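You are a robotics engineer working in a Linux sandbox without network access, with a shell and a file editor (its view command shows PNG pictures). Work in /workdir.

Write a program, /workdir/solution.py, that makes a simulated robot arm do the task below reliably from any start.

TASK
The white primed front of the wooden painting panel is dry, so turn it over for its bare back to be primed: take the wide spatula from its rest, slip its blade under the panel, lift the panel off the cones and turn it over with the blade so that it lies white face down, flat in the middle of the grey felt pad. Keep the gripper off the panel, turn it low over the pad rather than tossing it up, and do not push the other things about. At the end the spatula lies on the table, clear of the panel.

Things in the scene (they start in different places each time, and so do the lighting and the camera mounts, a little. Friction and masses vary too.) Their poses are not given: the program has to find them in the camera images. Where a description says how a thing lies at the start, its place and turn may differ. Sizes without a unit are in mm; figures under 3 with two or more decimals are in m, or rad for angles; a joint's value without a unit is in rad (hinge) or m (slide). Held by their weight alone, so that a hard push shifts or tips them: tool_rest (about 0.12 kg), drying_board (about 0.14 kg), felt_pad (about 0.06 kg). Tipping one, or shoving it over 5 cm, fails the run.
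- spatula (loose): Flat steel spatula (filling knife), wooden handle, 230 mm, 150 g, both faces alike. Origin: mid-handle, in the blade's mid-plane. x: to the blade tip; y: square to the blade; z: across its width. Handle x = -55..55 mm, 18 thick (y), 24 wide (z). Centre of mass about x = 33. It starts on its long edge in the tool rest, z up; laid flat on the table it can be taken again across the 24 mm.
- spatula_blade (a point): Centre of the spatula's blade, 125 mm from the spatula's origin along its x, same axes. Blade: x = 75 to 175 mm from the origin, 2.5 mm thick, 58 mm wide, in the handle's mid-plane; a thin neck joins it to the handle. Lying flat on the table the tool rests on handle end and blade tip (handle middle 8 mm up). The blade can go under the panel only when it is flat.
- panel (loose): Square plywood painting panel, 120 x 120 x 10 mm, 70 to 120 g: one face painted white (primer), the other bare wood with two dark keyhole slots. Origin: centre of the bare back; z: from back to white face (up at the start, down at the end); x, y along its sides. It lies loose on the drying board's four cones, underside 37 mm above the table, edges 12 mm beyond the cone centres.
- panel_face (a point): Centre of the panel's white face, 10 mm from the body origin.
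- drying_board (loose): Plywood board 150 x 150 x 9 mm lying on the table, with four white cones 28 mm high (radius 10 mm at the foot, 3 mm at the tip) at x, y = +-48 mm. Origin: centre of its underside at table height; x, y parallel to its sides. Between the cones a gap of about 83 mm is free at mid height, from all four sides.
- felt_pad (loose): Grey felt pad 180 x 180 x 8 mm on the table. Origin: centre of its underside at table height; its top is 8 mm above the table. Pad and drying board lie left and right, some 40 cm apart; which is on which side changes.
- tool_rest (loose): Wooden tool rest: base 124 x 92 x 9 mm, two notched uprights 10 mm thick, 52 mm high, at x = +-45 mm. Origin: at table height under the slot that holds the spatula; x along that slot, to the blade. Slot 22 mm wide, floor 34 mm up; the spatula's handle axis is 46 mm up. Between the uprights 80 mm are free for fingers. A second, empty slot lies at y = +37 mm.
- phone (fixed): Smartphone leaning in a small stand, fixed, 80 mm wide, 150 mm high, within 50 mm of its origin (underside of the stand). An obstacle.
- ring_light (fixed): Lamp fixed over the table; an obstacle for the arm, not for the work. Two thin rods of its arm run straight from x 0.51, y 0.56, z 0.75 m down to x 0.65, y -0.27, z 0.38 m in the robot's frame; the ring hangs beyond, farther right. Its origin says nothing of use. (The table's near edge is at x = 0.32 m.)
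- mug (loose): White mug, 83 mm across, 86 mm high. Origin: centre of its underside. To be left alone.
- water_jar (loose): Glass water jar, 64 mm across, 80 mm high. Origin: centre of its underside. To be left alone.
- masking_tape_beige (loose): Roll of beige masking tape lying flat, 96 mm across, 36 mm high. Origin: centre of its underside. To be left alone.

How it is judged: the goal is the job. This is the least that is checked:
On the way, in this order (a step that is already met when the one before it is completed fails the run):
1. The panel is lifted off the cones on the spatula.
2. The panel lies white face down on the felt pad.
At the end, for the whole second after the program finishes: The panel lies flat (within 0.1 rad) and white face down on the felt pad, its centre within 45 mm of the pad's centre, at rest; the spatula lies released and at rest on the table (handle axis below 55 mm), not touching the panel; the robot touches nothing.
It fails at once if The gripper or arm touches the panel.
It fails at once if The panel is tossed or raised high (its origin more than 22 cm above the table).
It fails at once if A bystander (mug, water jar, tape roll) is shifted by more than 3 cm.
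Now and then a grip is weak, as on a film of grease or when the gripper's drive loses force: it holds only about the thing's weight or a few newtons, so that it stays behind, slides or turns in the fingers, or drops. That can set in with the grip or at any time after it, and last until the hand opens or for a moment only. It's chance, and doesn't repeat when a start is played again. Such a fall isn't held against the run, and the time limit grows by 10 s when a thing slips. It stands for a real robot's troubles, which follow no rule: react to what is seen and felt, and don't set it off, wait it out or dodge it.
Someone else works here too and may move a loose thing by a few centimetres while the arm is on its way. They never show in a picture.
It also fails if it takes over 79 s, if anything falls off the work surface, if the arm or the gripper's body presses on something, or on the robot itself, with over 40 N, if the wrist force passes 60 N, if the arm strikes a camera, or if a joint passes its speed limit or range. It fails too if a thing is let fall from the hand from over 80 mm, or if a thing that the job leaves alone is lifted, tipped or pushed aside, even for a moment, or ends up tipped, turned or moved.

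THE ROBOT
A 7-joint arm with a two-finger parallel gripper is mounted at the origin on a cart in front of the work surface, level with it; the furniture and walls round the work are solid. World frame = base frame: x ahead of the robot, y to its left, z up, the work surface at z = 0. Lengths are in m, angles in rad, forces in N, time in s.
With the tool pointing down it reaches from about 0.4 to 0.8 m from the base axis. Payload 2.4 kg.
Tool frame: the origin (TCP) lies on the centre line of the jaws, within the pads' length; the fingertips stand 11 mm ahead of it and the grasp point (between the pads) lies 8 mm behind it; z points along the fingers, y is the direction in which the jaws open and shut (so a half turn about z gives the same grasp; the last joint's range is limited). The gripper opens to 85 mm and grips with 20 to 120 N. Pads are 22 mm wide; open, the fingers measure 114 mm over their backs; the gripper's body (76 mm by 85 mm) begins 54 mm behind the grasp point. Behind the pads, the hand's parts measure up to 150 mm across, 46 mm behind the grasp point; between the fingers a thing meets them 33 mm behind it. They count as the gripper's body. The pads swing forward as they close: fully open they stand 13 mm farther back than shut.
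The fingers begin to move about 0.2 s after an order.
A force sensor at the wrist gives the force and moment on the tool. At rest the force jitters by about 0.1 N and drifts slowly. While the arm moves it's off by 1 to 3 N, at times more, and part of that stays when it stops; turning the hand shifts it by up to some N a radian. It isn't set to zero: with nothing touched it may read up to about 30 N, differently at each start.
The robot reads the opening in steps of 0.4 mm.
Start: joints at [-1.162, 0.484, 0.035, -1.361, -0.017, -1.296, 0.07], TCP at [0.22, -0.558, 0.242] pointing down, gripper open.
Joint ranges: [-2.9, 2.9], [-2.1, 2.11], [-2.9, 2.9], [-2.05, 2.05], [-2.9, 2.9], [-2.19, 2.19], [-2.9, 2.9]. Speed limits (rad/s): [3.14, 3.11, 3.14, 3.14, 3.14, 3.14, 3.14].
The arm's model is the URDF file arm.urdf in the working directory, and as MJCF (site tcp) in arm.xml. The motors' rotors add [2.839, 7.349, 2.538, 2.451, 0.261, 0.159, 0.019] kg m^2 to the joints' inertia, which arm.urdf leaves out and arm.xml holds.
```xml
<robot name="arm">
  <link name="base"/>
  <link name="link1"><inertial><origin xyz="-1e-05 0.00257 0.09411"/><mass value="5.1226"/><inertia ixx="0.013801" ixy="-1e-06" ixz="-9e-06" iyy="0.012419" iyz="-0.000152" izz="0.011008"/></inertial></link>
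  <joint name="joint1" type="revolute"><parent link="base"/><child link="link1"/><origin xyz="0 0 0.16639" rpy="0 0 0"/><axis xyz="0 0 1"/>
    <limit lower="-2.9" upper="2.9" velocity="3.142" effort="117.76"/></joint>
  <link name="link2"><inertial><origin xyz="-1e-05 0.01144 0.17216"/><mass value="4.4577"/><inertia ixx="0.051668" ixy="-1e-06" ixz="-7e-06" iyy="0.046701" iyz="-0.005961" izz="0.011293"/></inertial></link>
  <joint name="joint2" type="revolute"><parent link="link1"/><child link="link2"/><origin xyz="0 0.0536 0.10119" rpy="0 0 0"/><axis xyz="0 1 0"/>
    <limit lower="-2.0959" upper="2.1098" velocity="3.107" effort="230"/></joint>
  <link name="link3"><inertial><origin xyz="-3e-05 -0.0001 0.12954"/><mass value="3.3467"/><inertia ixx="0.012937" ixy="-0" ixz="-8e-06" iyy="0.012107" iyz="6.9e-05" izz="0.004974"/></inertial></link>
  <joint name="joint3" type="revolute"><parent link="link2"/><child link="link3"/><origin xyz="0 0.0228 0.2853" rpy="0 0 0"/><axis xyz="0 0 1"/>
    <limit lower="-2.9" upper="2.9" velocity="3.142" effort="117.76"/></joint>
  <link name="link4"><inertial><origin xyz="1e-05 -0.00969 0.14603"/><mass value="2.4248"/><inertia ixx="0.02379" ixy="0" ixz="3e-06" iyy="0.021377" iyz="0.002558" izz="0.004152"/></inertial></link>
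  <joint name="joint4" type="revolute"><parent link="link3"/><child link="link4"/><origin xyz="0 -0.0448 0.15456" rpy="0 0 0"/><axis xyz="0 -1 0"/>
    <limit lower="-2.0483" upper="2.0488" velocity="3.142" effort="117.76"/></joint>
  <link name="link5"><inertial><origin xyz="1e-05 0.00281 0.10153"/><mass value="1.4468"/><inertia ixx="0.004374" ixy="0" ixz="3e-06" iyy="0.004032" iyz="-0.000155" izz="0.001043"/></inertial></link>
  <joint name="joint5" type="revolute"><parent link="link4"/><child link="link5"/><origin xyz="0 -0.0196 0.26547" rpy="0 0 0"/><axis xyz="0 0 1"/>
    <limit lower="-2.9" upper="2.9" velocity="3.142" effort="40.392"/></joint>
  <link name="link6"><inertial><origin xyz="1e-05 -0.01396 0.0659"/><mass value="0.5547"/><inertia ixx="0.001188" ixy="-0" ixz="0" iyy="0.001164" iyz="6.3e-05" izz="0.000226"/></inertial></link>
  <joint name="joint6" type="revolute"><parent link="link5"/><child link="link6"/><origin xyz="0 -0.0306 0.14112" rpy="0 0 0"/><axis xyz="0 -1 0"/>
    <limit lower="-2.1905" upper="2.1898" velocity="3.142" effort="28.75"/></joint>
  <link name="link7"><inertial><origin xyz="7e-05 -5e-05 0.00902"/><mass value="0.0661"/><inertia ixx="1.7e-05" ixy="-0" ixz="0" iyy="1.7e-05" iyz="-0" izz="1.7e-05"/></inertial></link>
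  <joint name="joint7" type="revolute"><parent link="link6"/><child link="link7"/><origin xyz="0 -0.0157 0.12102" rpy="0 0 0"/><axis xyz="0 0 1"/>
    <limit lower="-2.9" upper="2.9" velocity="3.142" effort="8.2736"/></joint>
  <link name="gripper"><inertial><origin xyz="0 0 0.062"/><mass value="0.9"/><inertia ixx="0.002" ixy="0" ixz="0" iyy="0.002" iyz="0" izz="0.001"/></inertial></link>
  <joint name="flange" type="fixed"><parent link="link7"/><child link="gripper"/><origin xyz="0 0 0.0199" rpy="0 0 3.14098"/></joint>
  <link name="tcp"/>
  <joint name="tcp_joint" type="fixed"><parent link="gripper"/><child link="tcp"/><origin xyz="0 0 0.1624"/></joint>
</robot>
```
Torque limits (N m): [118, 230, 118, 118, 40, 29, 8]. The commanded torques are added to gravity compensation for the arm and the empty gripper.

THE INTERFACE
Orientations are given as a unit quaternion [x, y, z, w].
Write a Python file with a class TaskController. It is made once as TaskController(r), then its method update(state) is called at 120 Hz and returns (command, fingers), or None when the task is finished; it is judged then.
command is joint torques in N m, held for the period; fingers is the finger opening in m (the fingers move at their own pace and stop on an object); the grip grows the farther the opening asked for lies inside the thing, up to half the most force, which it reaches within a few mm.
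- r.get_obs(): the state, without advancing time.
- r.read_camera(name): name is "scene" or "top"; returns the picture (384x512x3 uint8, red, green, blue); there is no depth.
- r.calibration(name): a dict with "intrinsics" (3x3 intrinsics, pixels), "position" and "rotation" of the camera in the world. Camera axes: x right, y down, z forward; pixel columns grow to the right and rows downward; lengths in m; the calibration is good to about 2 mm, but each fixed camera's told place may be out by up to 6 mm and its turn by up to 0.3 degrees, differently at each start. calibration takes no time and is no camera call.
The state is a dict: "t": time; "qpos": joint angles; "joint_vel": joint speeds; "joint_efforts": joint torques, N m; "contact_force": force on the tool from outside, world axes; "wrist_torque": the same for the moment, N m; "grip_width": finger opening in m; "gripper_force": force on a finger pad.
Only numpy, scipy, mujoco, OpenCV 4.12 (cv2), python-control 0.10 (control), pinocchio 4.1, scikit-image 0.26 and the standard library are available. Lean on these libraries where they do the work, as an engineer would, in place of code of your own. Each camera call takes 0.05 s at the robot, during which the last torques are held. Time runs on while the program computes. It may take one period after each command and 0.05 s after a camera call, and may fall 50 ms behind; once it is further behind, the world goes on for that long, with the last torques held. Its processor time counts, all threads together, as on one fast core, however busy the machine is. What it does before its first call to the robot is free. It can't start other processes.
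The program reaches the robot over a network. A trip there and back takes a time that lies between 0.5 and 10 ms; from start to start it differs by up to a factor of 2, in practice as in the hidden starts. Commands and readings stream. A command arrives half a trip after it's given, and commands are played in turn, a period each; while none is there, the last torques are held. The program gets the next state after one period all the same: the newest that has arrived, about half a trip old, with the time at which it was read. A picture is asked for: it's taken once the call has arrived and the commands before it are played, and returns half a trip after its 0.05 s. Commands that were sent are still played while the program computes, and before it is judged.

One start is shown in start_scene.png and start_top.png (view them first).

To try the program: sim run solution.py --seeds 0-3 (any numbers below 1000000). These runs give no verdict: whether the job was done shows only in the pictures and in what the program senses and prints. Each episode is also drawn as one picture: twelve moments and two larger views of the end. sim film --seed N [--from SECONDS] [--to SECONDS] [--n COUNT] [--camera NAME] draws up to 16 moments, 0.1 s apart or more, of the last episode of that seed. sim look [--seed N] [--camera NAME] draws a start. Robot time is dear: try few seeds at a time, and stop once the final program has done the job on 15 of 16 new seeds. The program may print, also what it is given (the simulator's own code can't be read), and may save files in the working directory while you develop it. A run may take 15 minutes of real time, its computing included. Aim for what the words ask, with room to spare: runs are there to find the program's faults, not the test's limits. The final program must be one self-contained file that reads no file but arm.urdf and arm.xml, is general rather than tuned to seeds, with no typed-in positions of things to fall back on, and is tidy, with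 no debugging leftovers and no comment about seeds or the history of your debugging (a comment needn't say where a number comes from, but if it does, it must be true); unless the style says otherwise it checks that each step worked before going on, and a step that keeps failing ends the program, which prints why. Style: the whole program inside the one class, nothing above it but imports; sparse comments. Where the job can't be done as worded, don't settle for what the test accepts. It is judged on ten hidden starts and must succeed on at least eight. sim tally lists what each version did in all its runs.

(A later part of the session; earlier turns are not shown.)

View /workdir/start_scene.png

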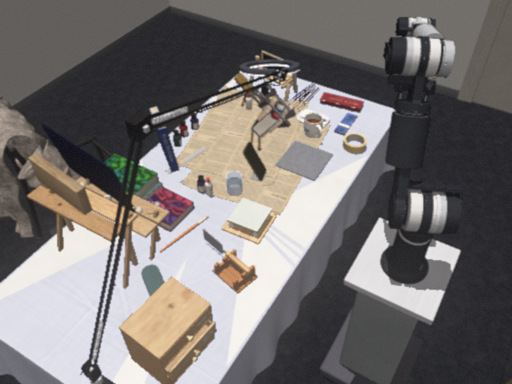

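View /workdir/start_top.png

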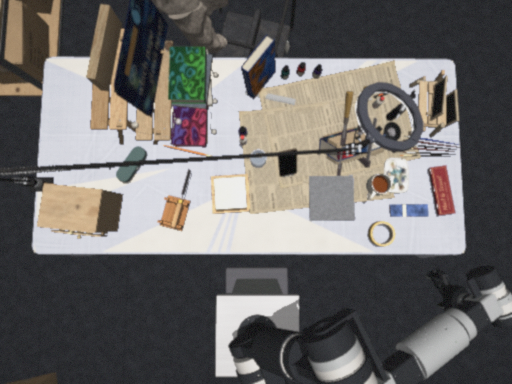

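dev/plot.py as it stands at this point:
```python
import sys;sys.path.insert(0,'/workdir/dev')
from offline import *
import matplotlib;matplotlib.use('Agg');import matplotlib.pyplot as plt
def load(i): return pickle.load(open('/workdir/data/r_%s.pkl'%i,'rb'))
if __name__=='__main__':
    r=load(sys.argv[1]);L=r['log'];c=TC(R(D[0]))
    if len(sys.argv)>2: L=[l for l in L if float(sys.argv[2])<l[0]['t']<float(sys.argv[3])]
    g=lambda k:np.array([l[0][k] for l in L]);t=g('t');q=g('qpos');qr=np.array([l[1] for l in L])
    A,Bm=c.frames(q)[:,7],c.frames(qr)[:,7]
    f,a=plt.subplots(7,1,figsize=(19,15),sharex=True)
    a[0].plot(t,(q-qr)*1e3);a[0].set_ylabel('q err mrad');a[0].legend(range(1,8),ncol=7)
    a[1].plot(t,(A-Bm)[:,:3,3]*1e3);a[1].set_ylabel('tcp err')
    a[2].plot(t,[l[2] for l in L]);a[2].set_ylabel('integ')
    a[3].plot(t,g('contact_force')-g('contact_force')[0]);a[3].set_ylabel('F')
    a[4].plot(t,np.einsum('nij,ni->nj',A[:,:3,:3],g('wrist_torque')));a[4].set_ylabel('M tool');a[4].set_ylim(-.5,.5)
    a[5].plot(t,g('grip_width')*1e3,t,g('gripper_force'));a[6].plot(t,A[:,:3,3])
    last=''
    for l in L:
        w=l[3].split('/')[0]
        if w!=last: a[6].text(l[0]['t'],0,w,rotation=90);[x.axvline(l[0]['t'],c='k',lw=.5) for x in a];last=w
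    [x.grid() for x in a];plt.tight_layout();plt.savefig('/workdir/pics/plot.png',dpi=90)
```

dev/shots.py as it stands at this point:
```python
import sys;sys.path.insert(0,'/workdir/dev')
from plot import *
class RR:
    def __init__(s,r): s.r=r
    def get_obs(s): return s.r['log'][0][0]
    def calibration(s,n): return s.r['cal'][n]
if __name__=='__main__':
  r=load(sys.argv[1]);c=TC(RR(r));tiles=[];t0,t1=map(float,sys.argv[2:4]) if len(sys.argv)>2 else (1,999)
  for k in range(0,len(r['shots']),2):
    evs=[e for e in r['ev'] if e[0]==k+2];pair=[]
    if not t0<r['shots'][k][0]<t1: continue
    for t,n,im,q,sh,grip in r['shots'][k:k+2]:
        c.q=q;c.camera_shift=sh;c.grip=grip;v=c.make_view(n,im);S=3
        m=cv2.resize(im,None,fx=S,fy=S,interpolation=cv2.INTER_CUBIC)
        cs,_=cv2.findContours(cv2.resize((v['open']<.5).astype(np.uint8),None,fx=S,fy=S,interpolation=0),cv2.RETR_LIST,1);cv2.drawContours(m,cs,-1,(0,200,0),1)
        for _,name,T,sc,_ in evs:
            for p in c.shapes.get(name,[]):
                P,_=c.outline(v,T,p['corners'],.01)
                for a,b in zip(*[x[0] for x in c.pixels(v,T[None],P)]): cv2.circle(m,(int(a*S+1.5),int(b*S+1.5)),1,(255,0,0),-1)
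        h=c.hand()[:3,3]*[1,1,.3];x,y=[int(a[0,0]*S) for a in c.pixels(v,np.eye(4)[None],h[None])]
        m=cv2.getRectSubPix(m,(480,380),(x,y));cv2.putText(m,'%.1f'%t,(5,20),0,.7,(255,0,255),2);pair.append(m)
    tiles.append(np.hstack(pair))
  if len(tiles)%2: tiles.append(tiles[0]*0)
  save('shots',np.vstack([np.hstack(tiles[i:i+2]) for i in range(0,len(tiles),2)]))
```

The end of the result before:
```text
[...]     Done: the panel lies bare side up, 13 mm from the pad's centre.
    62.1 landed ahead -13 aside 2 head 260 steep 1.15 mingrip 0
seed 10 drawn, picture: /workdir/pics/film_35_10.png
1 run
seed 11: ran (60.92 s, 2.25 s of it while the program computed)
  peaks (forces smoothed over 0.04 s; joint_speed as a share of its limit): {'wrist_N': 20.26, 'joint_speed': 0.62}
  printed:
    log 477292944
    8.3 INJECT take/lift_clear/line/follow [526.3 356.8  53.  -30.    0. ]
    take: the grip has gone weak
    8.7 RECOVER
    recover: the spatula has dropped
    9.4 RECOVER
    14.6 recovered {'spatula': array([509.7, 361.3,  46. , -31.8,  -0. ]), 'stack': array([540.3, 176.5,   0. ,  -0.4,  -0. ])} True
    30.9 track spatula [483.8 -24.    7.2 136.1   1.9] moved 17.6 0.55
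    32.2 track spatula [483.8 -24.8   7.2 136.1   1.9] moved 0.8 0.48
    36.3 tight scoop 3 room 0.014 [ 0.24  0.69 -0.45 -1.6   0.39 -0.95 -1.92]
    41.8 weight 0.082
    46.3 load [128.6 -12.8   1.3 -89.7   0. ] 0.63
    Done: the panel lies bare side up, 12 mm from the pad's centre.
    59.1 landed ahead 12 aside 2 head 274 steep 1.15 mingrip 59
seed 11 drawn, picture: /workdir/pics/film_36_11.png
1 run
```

```bash
cd /workdir/dev; python plot.py 254239618 8 22; python shots.py 833929411 15 17; cp ../pics/shots.png ../pics/shots0.png; python shots.py 954787437 32 54; cd ..; sim film --seed 10 --from 9.5 --to 21.5 --n 12
```

View /workdir/pics/plot.png

View /workdir/pics/shots0.png

View /workdir/pics/shots.png

```text
picture: /workdir/pics/part_1_10.png
```

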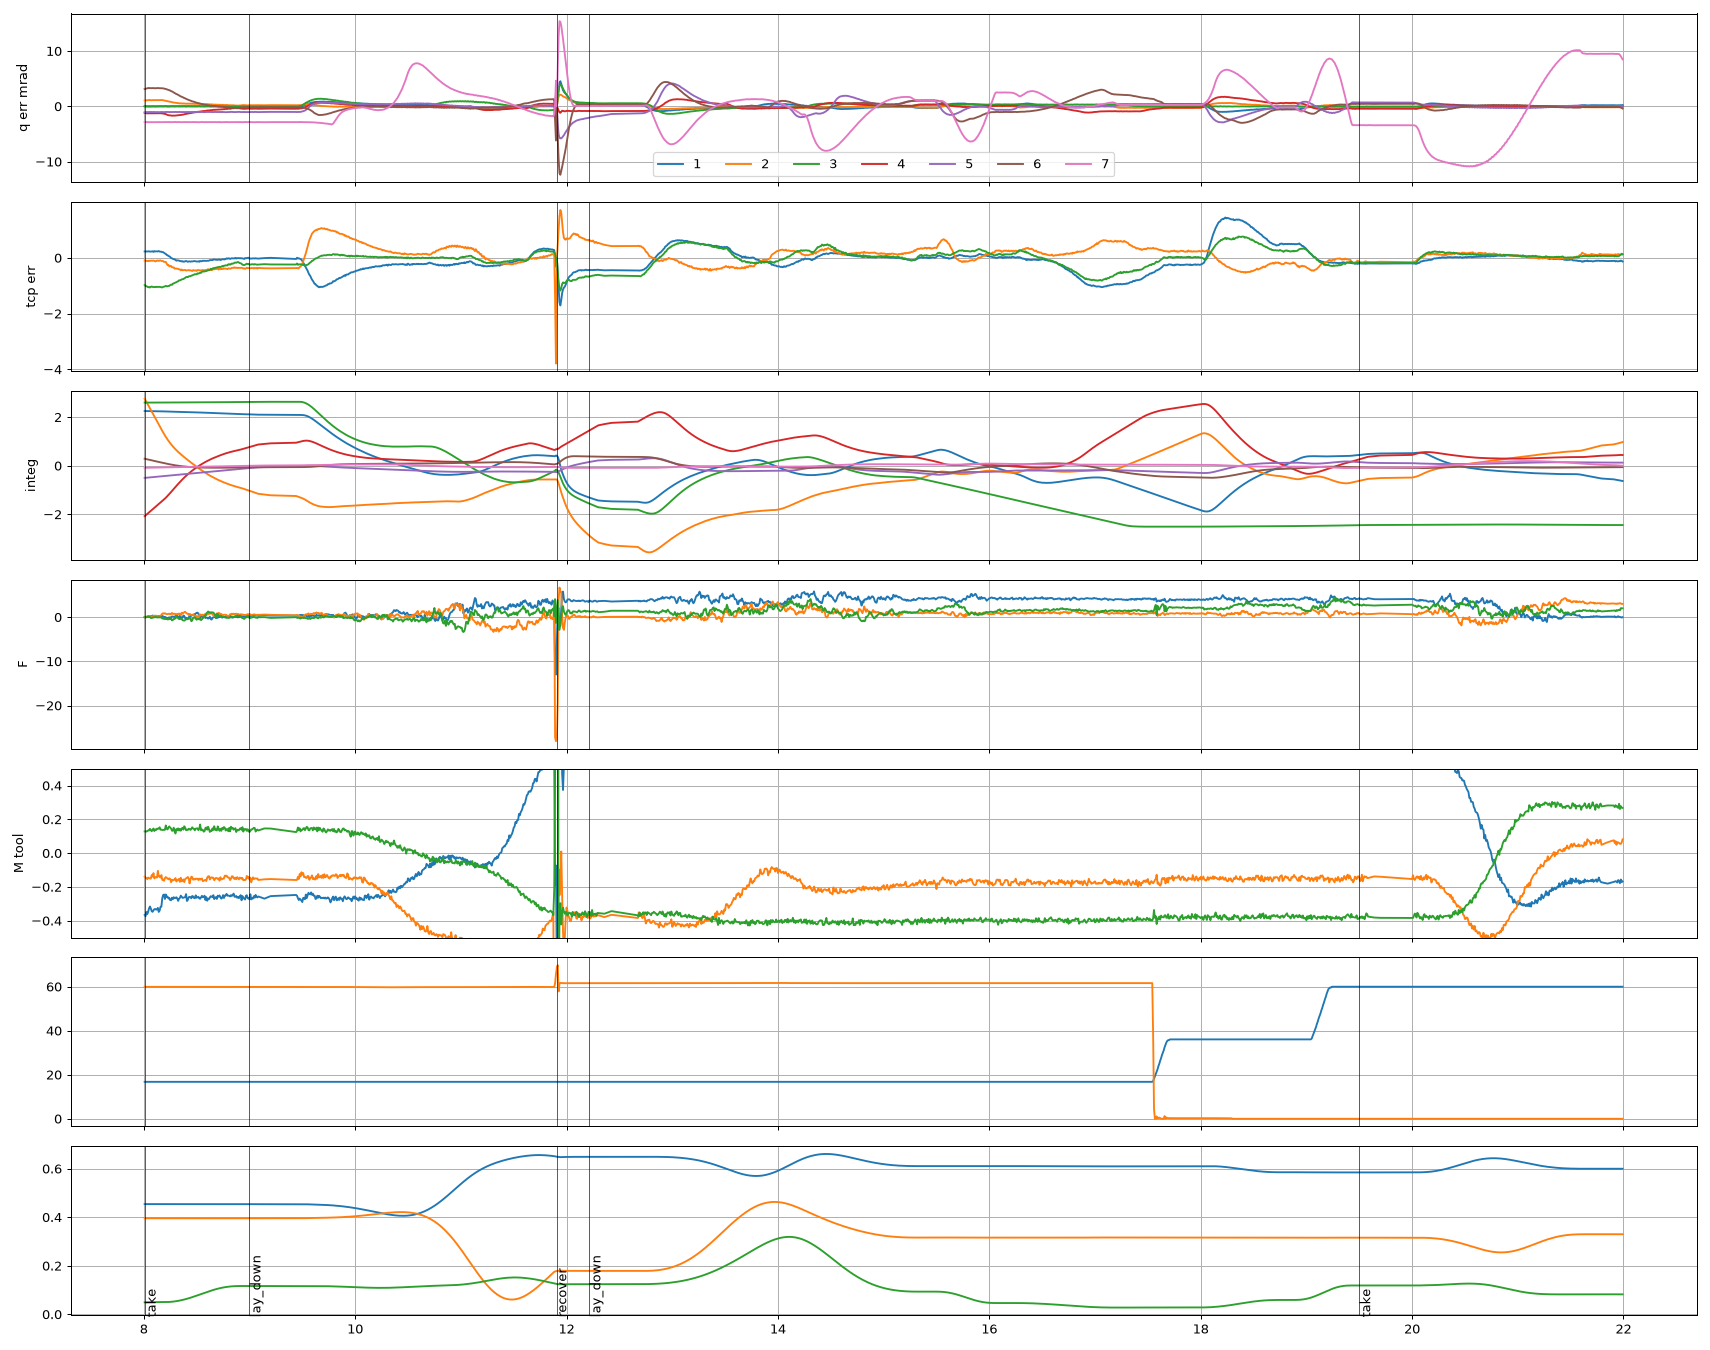

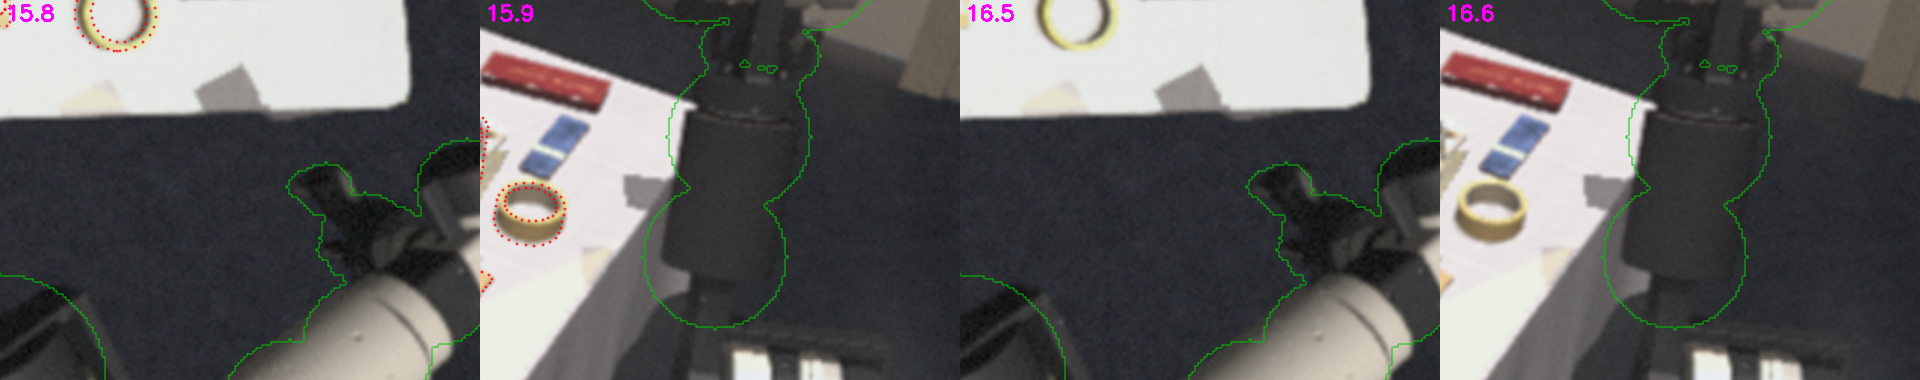

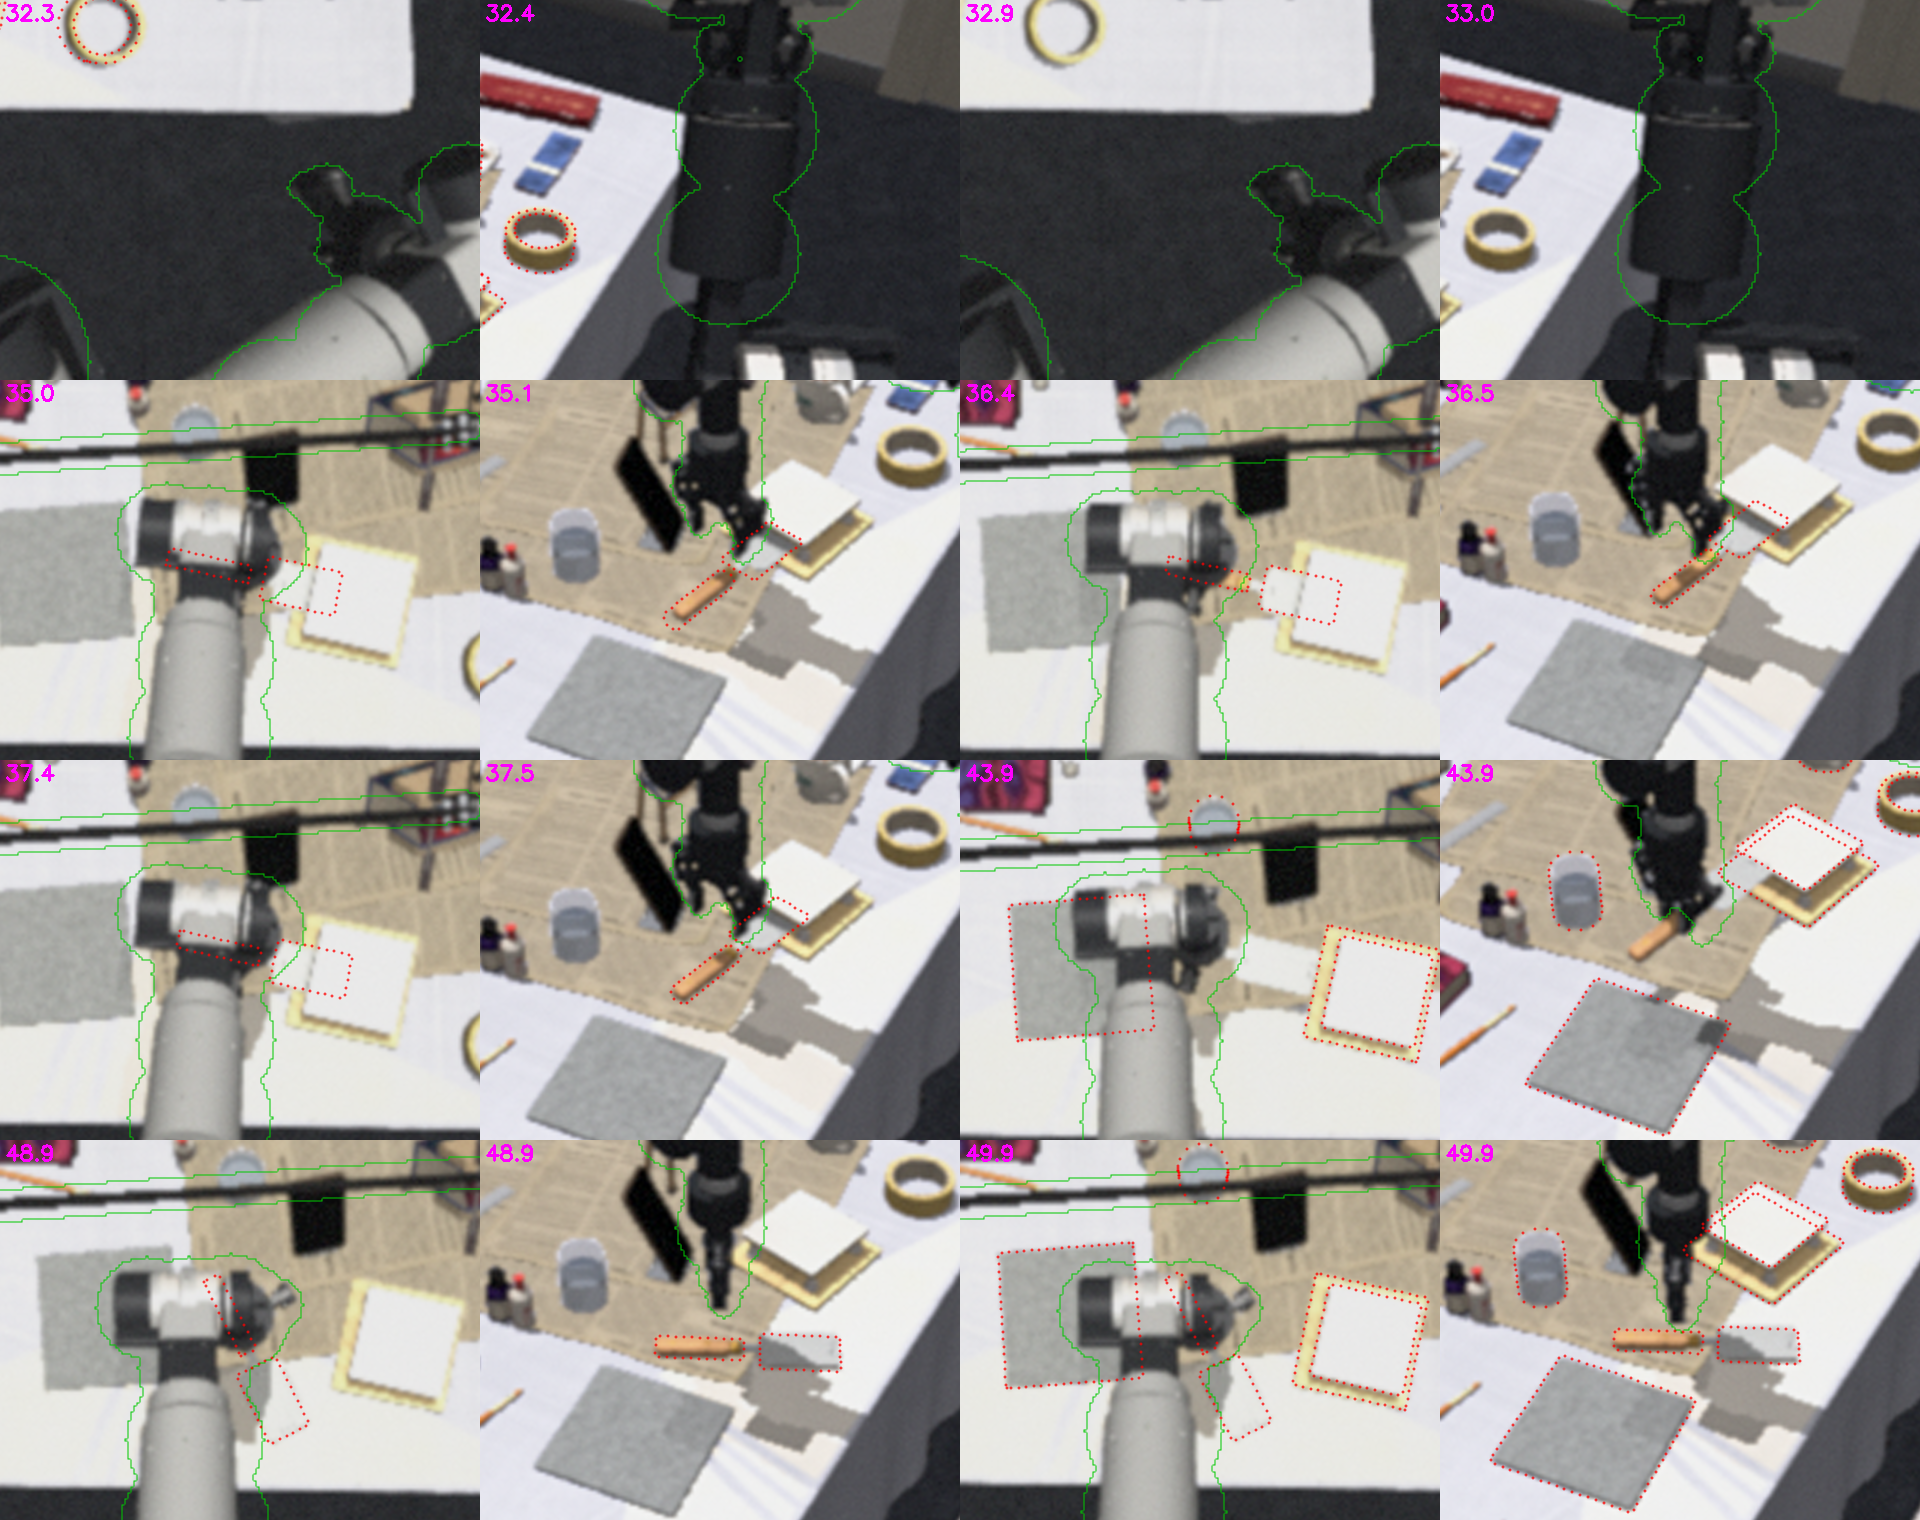

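View /workdir/pics/part_1_10.png

```bash
cd /workdir/dev; python -c "
from shots import *
r=load(254239618);c=TC(RR(r))
l=[l for l in r['log'] if l[0]['t']>11.87][0];q=l[0]['qpos'];grip=[s for s in r['shots'] if s[5] is not None][0][5]
ce,ra=c.spheres(q[None],grip);print(q);print(np.c_[ce[0],ra][12:]);print(c.gaps(ce,ra,c.keep_outs).min())
for l in r['log']:
  if 11.86<l[0]['t']<11.93: print(l[0]['t'],l[0]['contact_force'],l[0]['wrist_torque'])
print(c.frames(q[None])[0,7])
"; cd ..; sim film --seed 10 --from 11.6 --to 12 --n 4 --camera top
```

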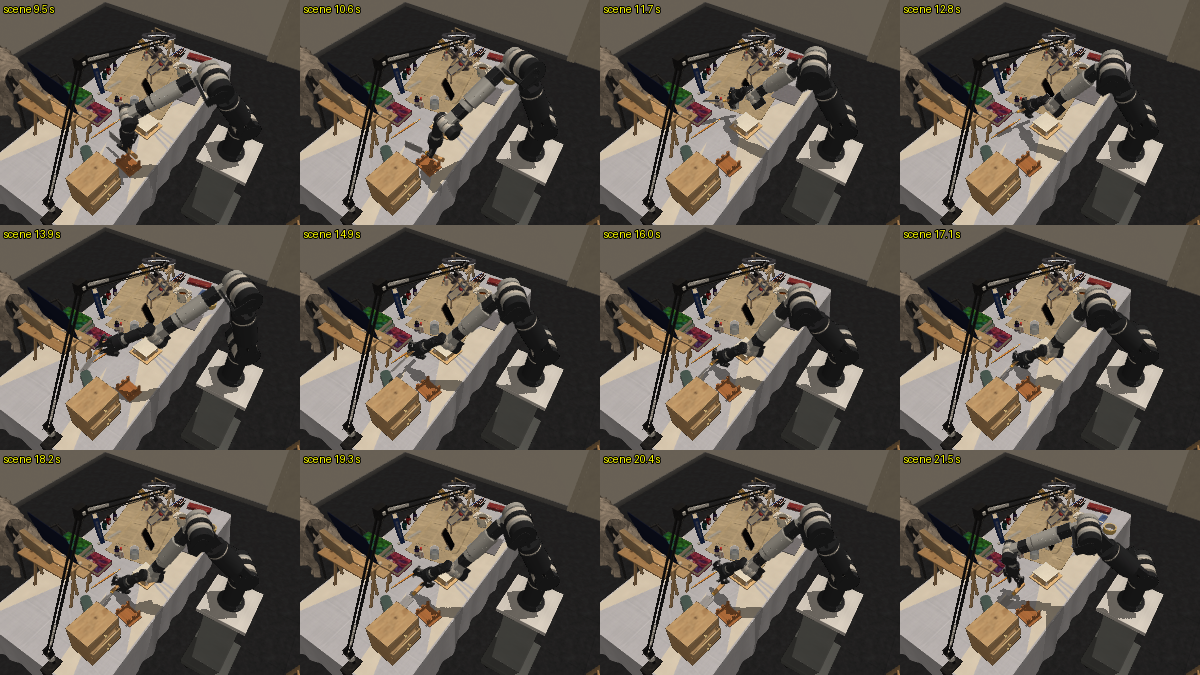

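```text
[ 0.548  0.555 -0.125 -1.908 -1.273 -0.395  0.543]
[[0.538 0.203 0.268 0.045]
 [0.571 0.194 0.227 0.045]
 [0.596 0.187 0.197 0.048]
 [0.644 0.163 0.199 0.027]
 [0.588 0.2   0.146 0.027]
 [0.654 0.165 0.16  0.016]
 [0.623 0.186 0.13  0.016]
 [0.664 0.164 0.14  0.011]
 [0.64  0.18  0.117 0.011]
 [0.626 0.115 0.116 0.011]
 [0.64  0.144 0.122 0.011]
 [0.655 0.175 0.127 0.011]
 [0.668 0.202 0.132 0.011]
 [0.697 0.224 0.117 0.005]
 [0.681 0.228 0.137 0.005]
 [0.665 0.233 0.157 0.005]
 [0.71  0.25  0.122 0.005]
 [0.694 0.255 0.142 0.005]
 [0.678 0.259 0.162 0.005]
 [0.723 0.277 0.127 0.005]
 [0.707 0.281 0.147 0.005]
 [0.691 0.286 0.167 0.005]
 [0.737 0.305 0.132 0.005]
 [0.721 0.31  0.152 0.005]
 [0.705 0.314 0.172 0.005]]
0.019156436324119567
11.8667 [5.588 5.251 5.126] [-0.194  0.757  0.133]
11.875 [5.289 5.454 5.402] [-0.193  0.75   0.159]
11.8833 [4.521 8.939 3.622] [-0.834  1.172 -0.657]
11.8917 [-10.067 -21.528   7.471] [-4.475  2.712 -4.903]
11.9 [-11.206 -22.366   2.082] [-3.417  2.259 -4.609]
11.9083 [ -4.033 -21.825   4.578] [-3.026  1.295 -4.394]
11.9167 [  3.493 -13.546   7.269] [-1.959  0.22  -3.366]
11.925 [3.871 9.821 0.592] [-0.07   1.32   0.771]
[[ 0.434  0.648  0.626  0.652]
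 [ 0.886 -0.432 -0.168  0.172]
 [ 0.161  0.627 -0.762  0.128]
 [ 0.     0.     0.     1.   ]]
picture: /workdir/pics/part_2_10.png
```

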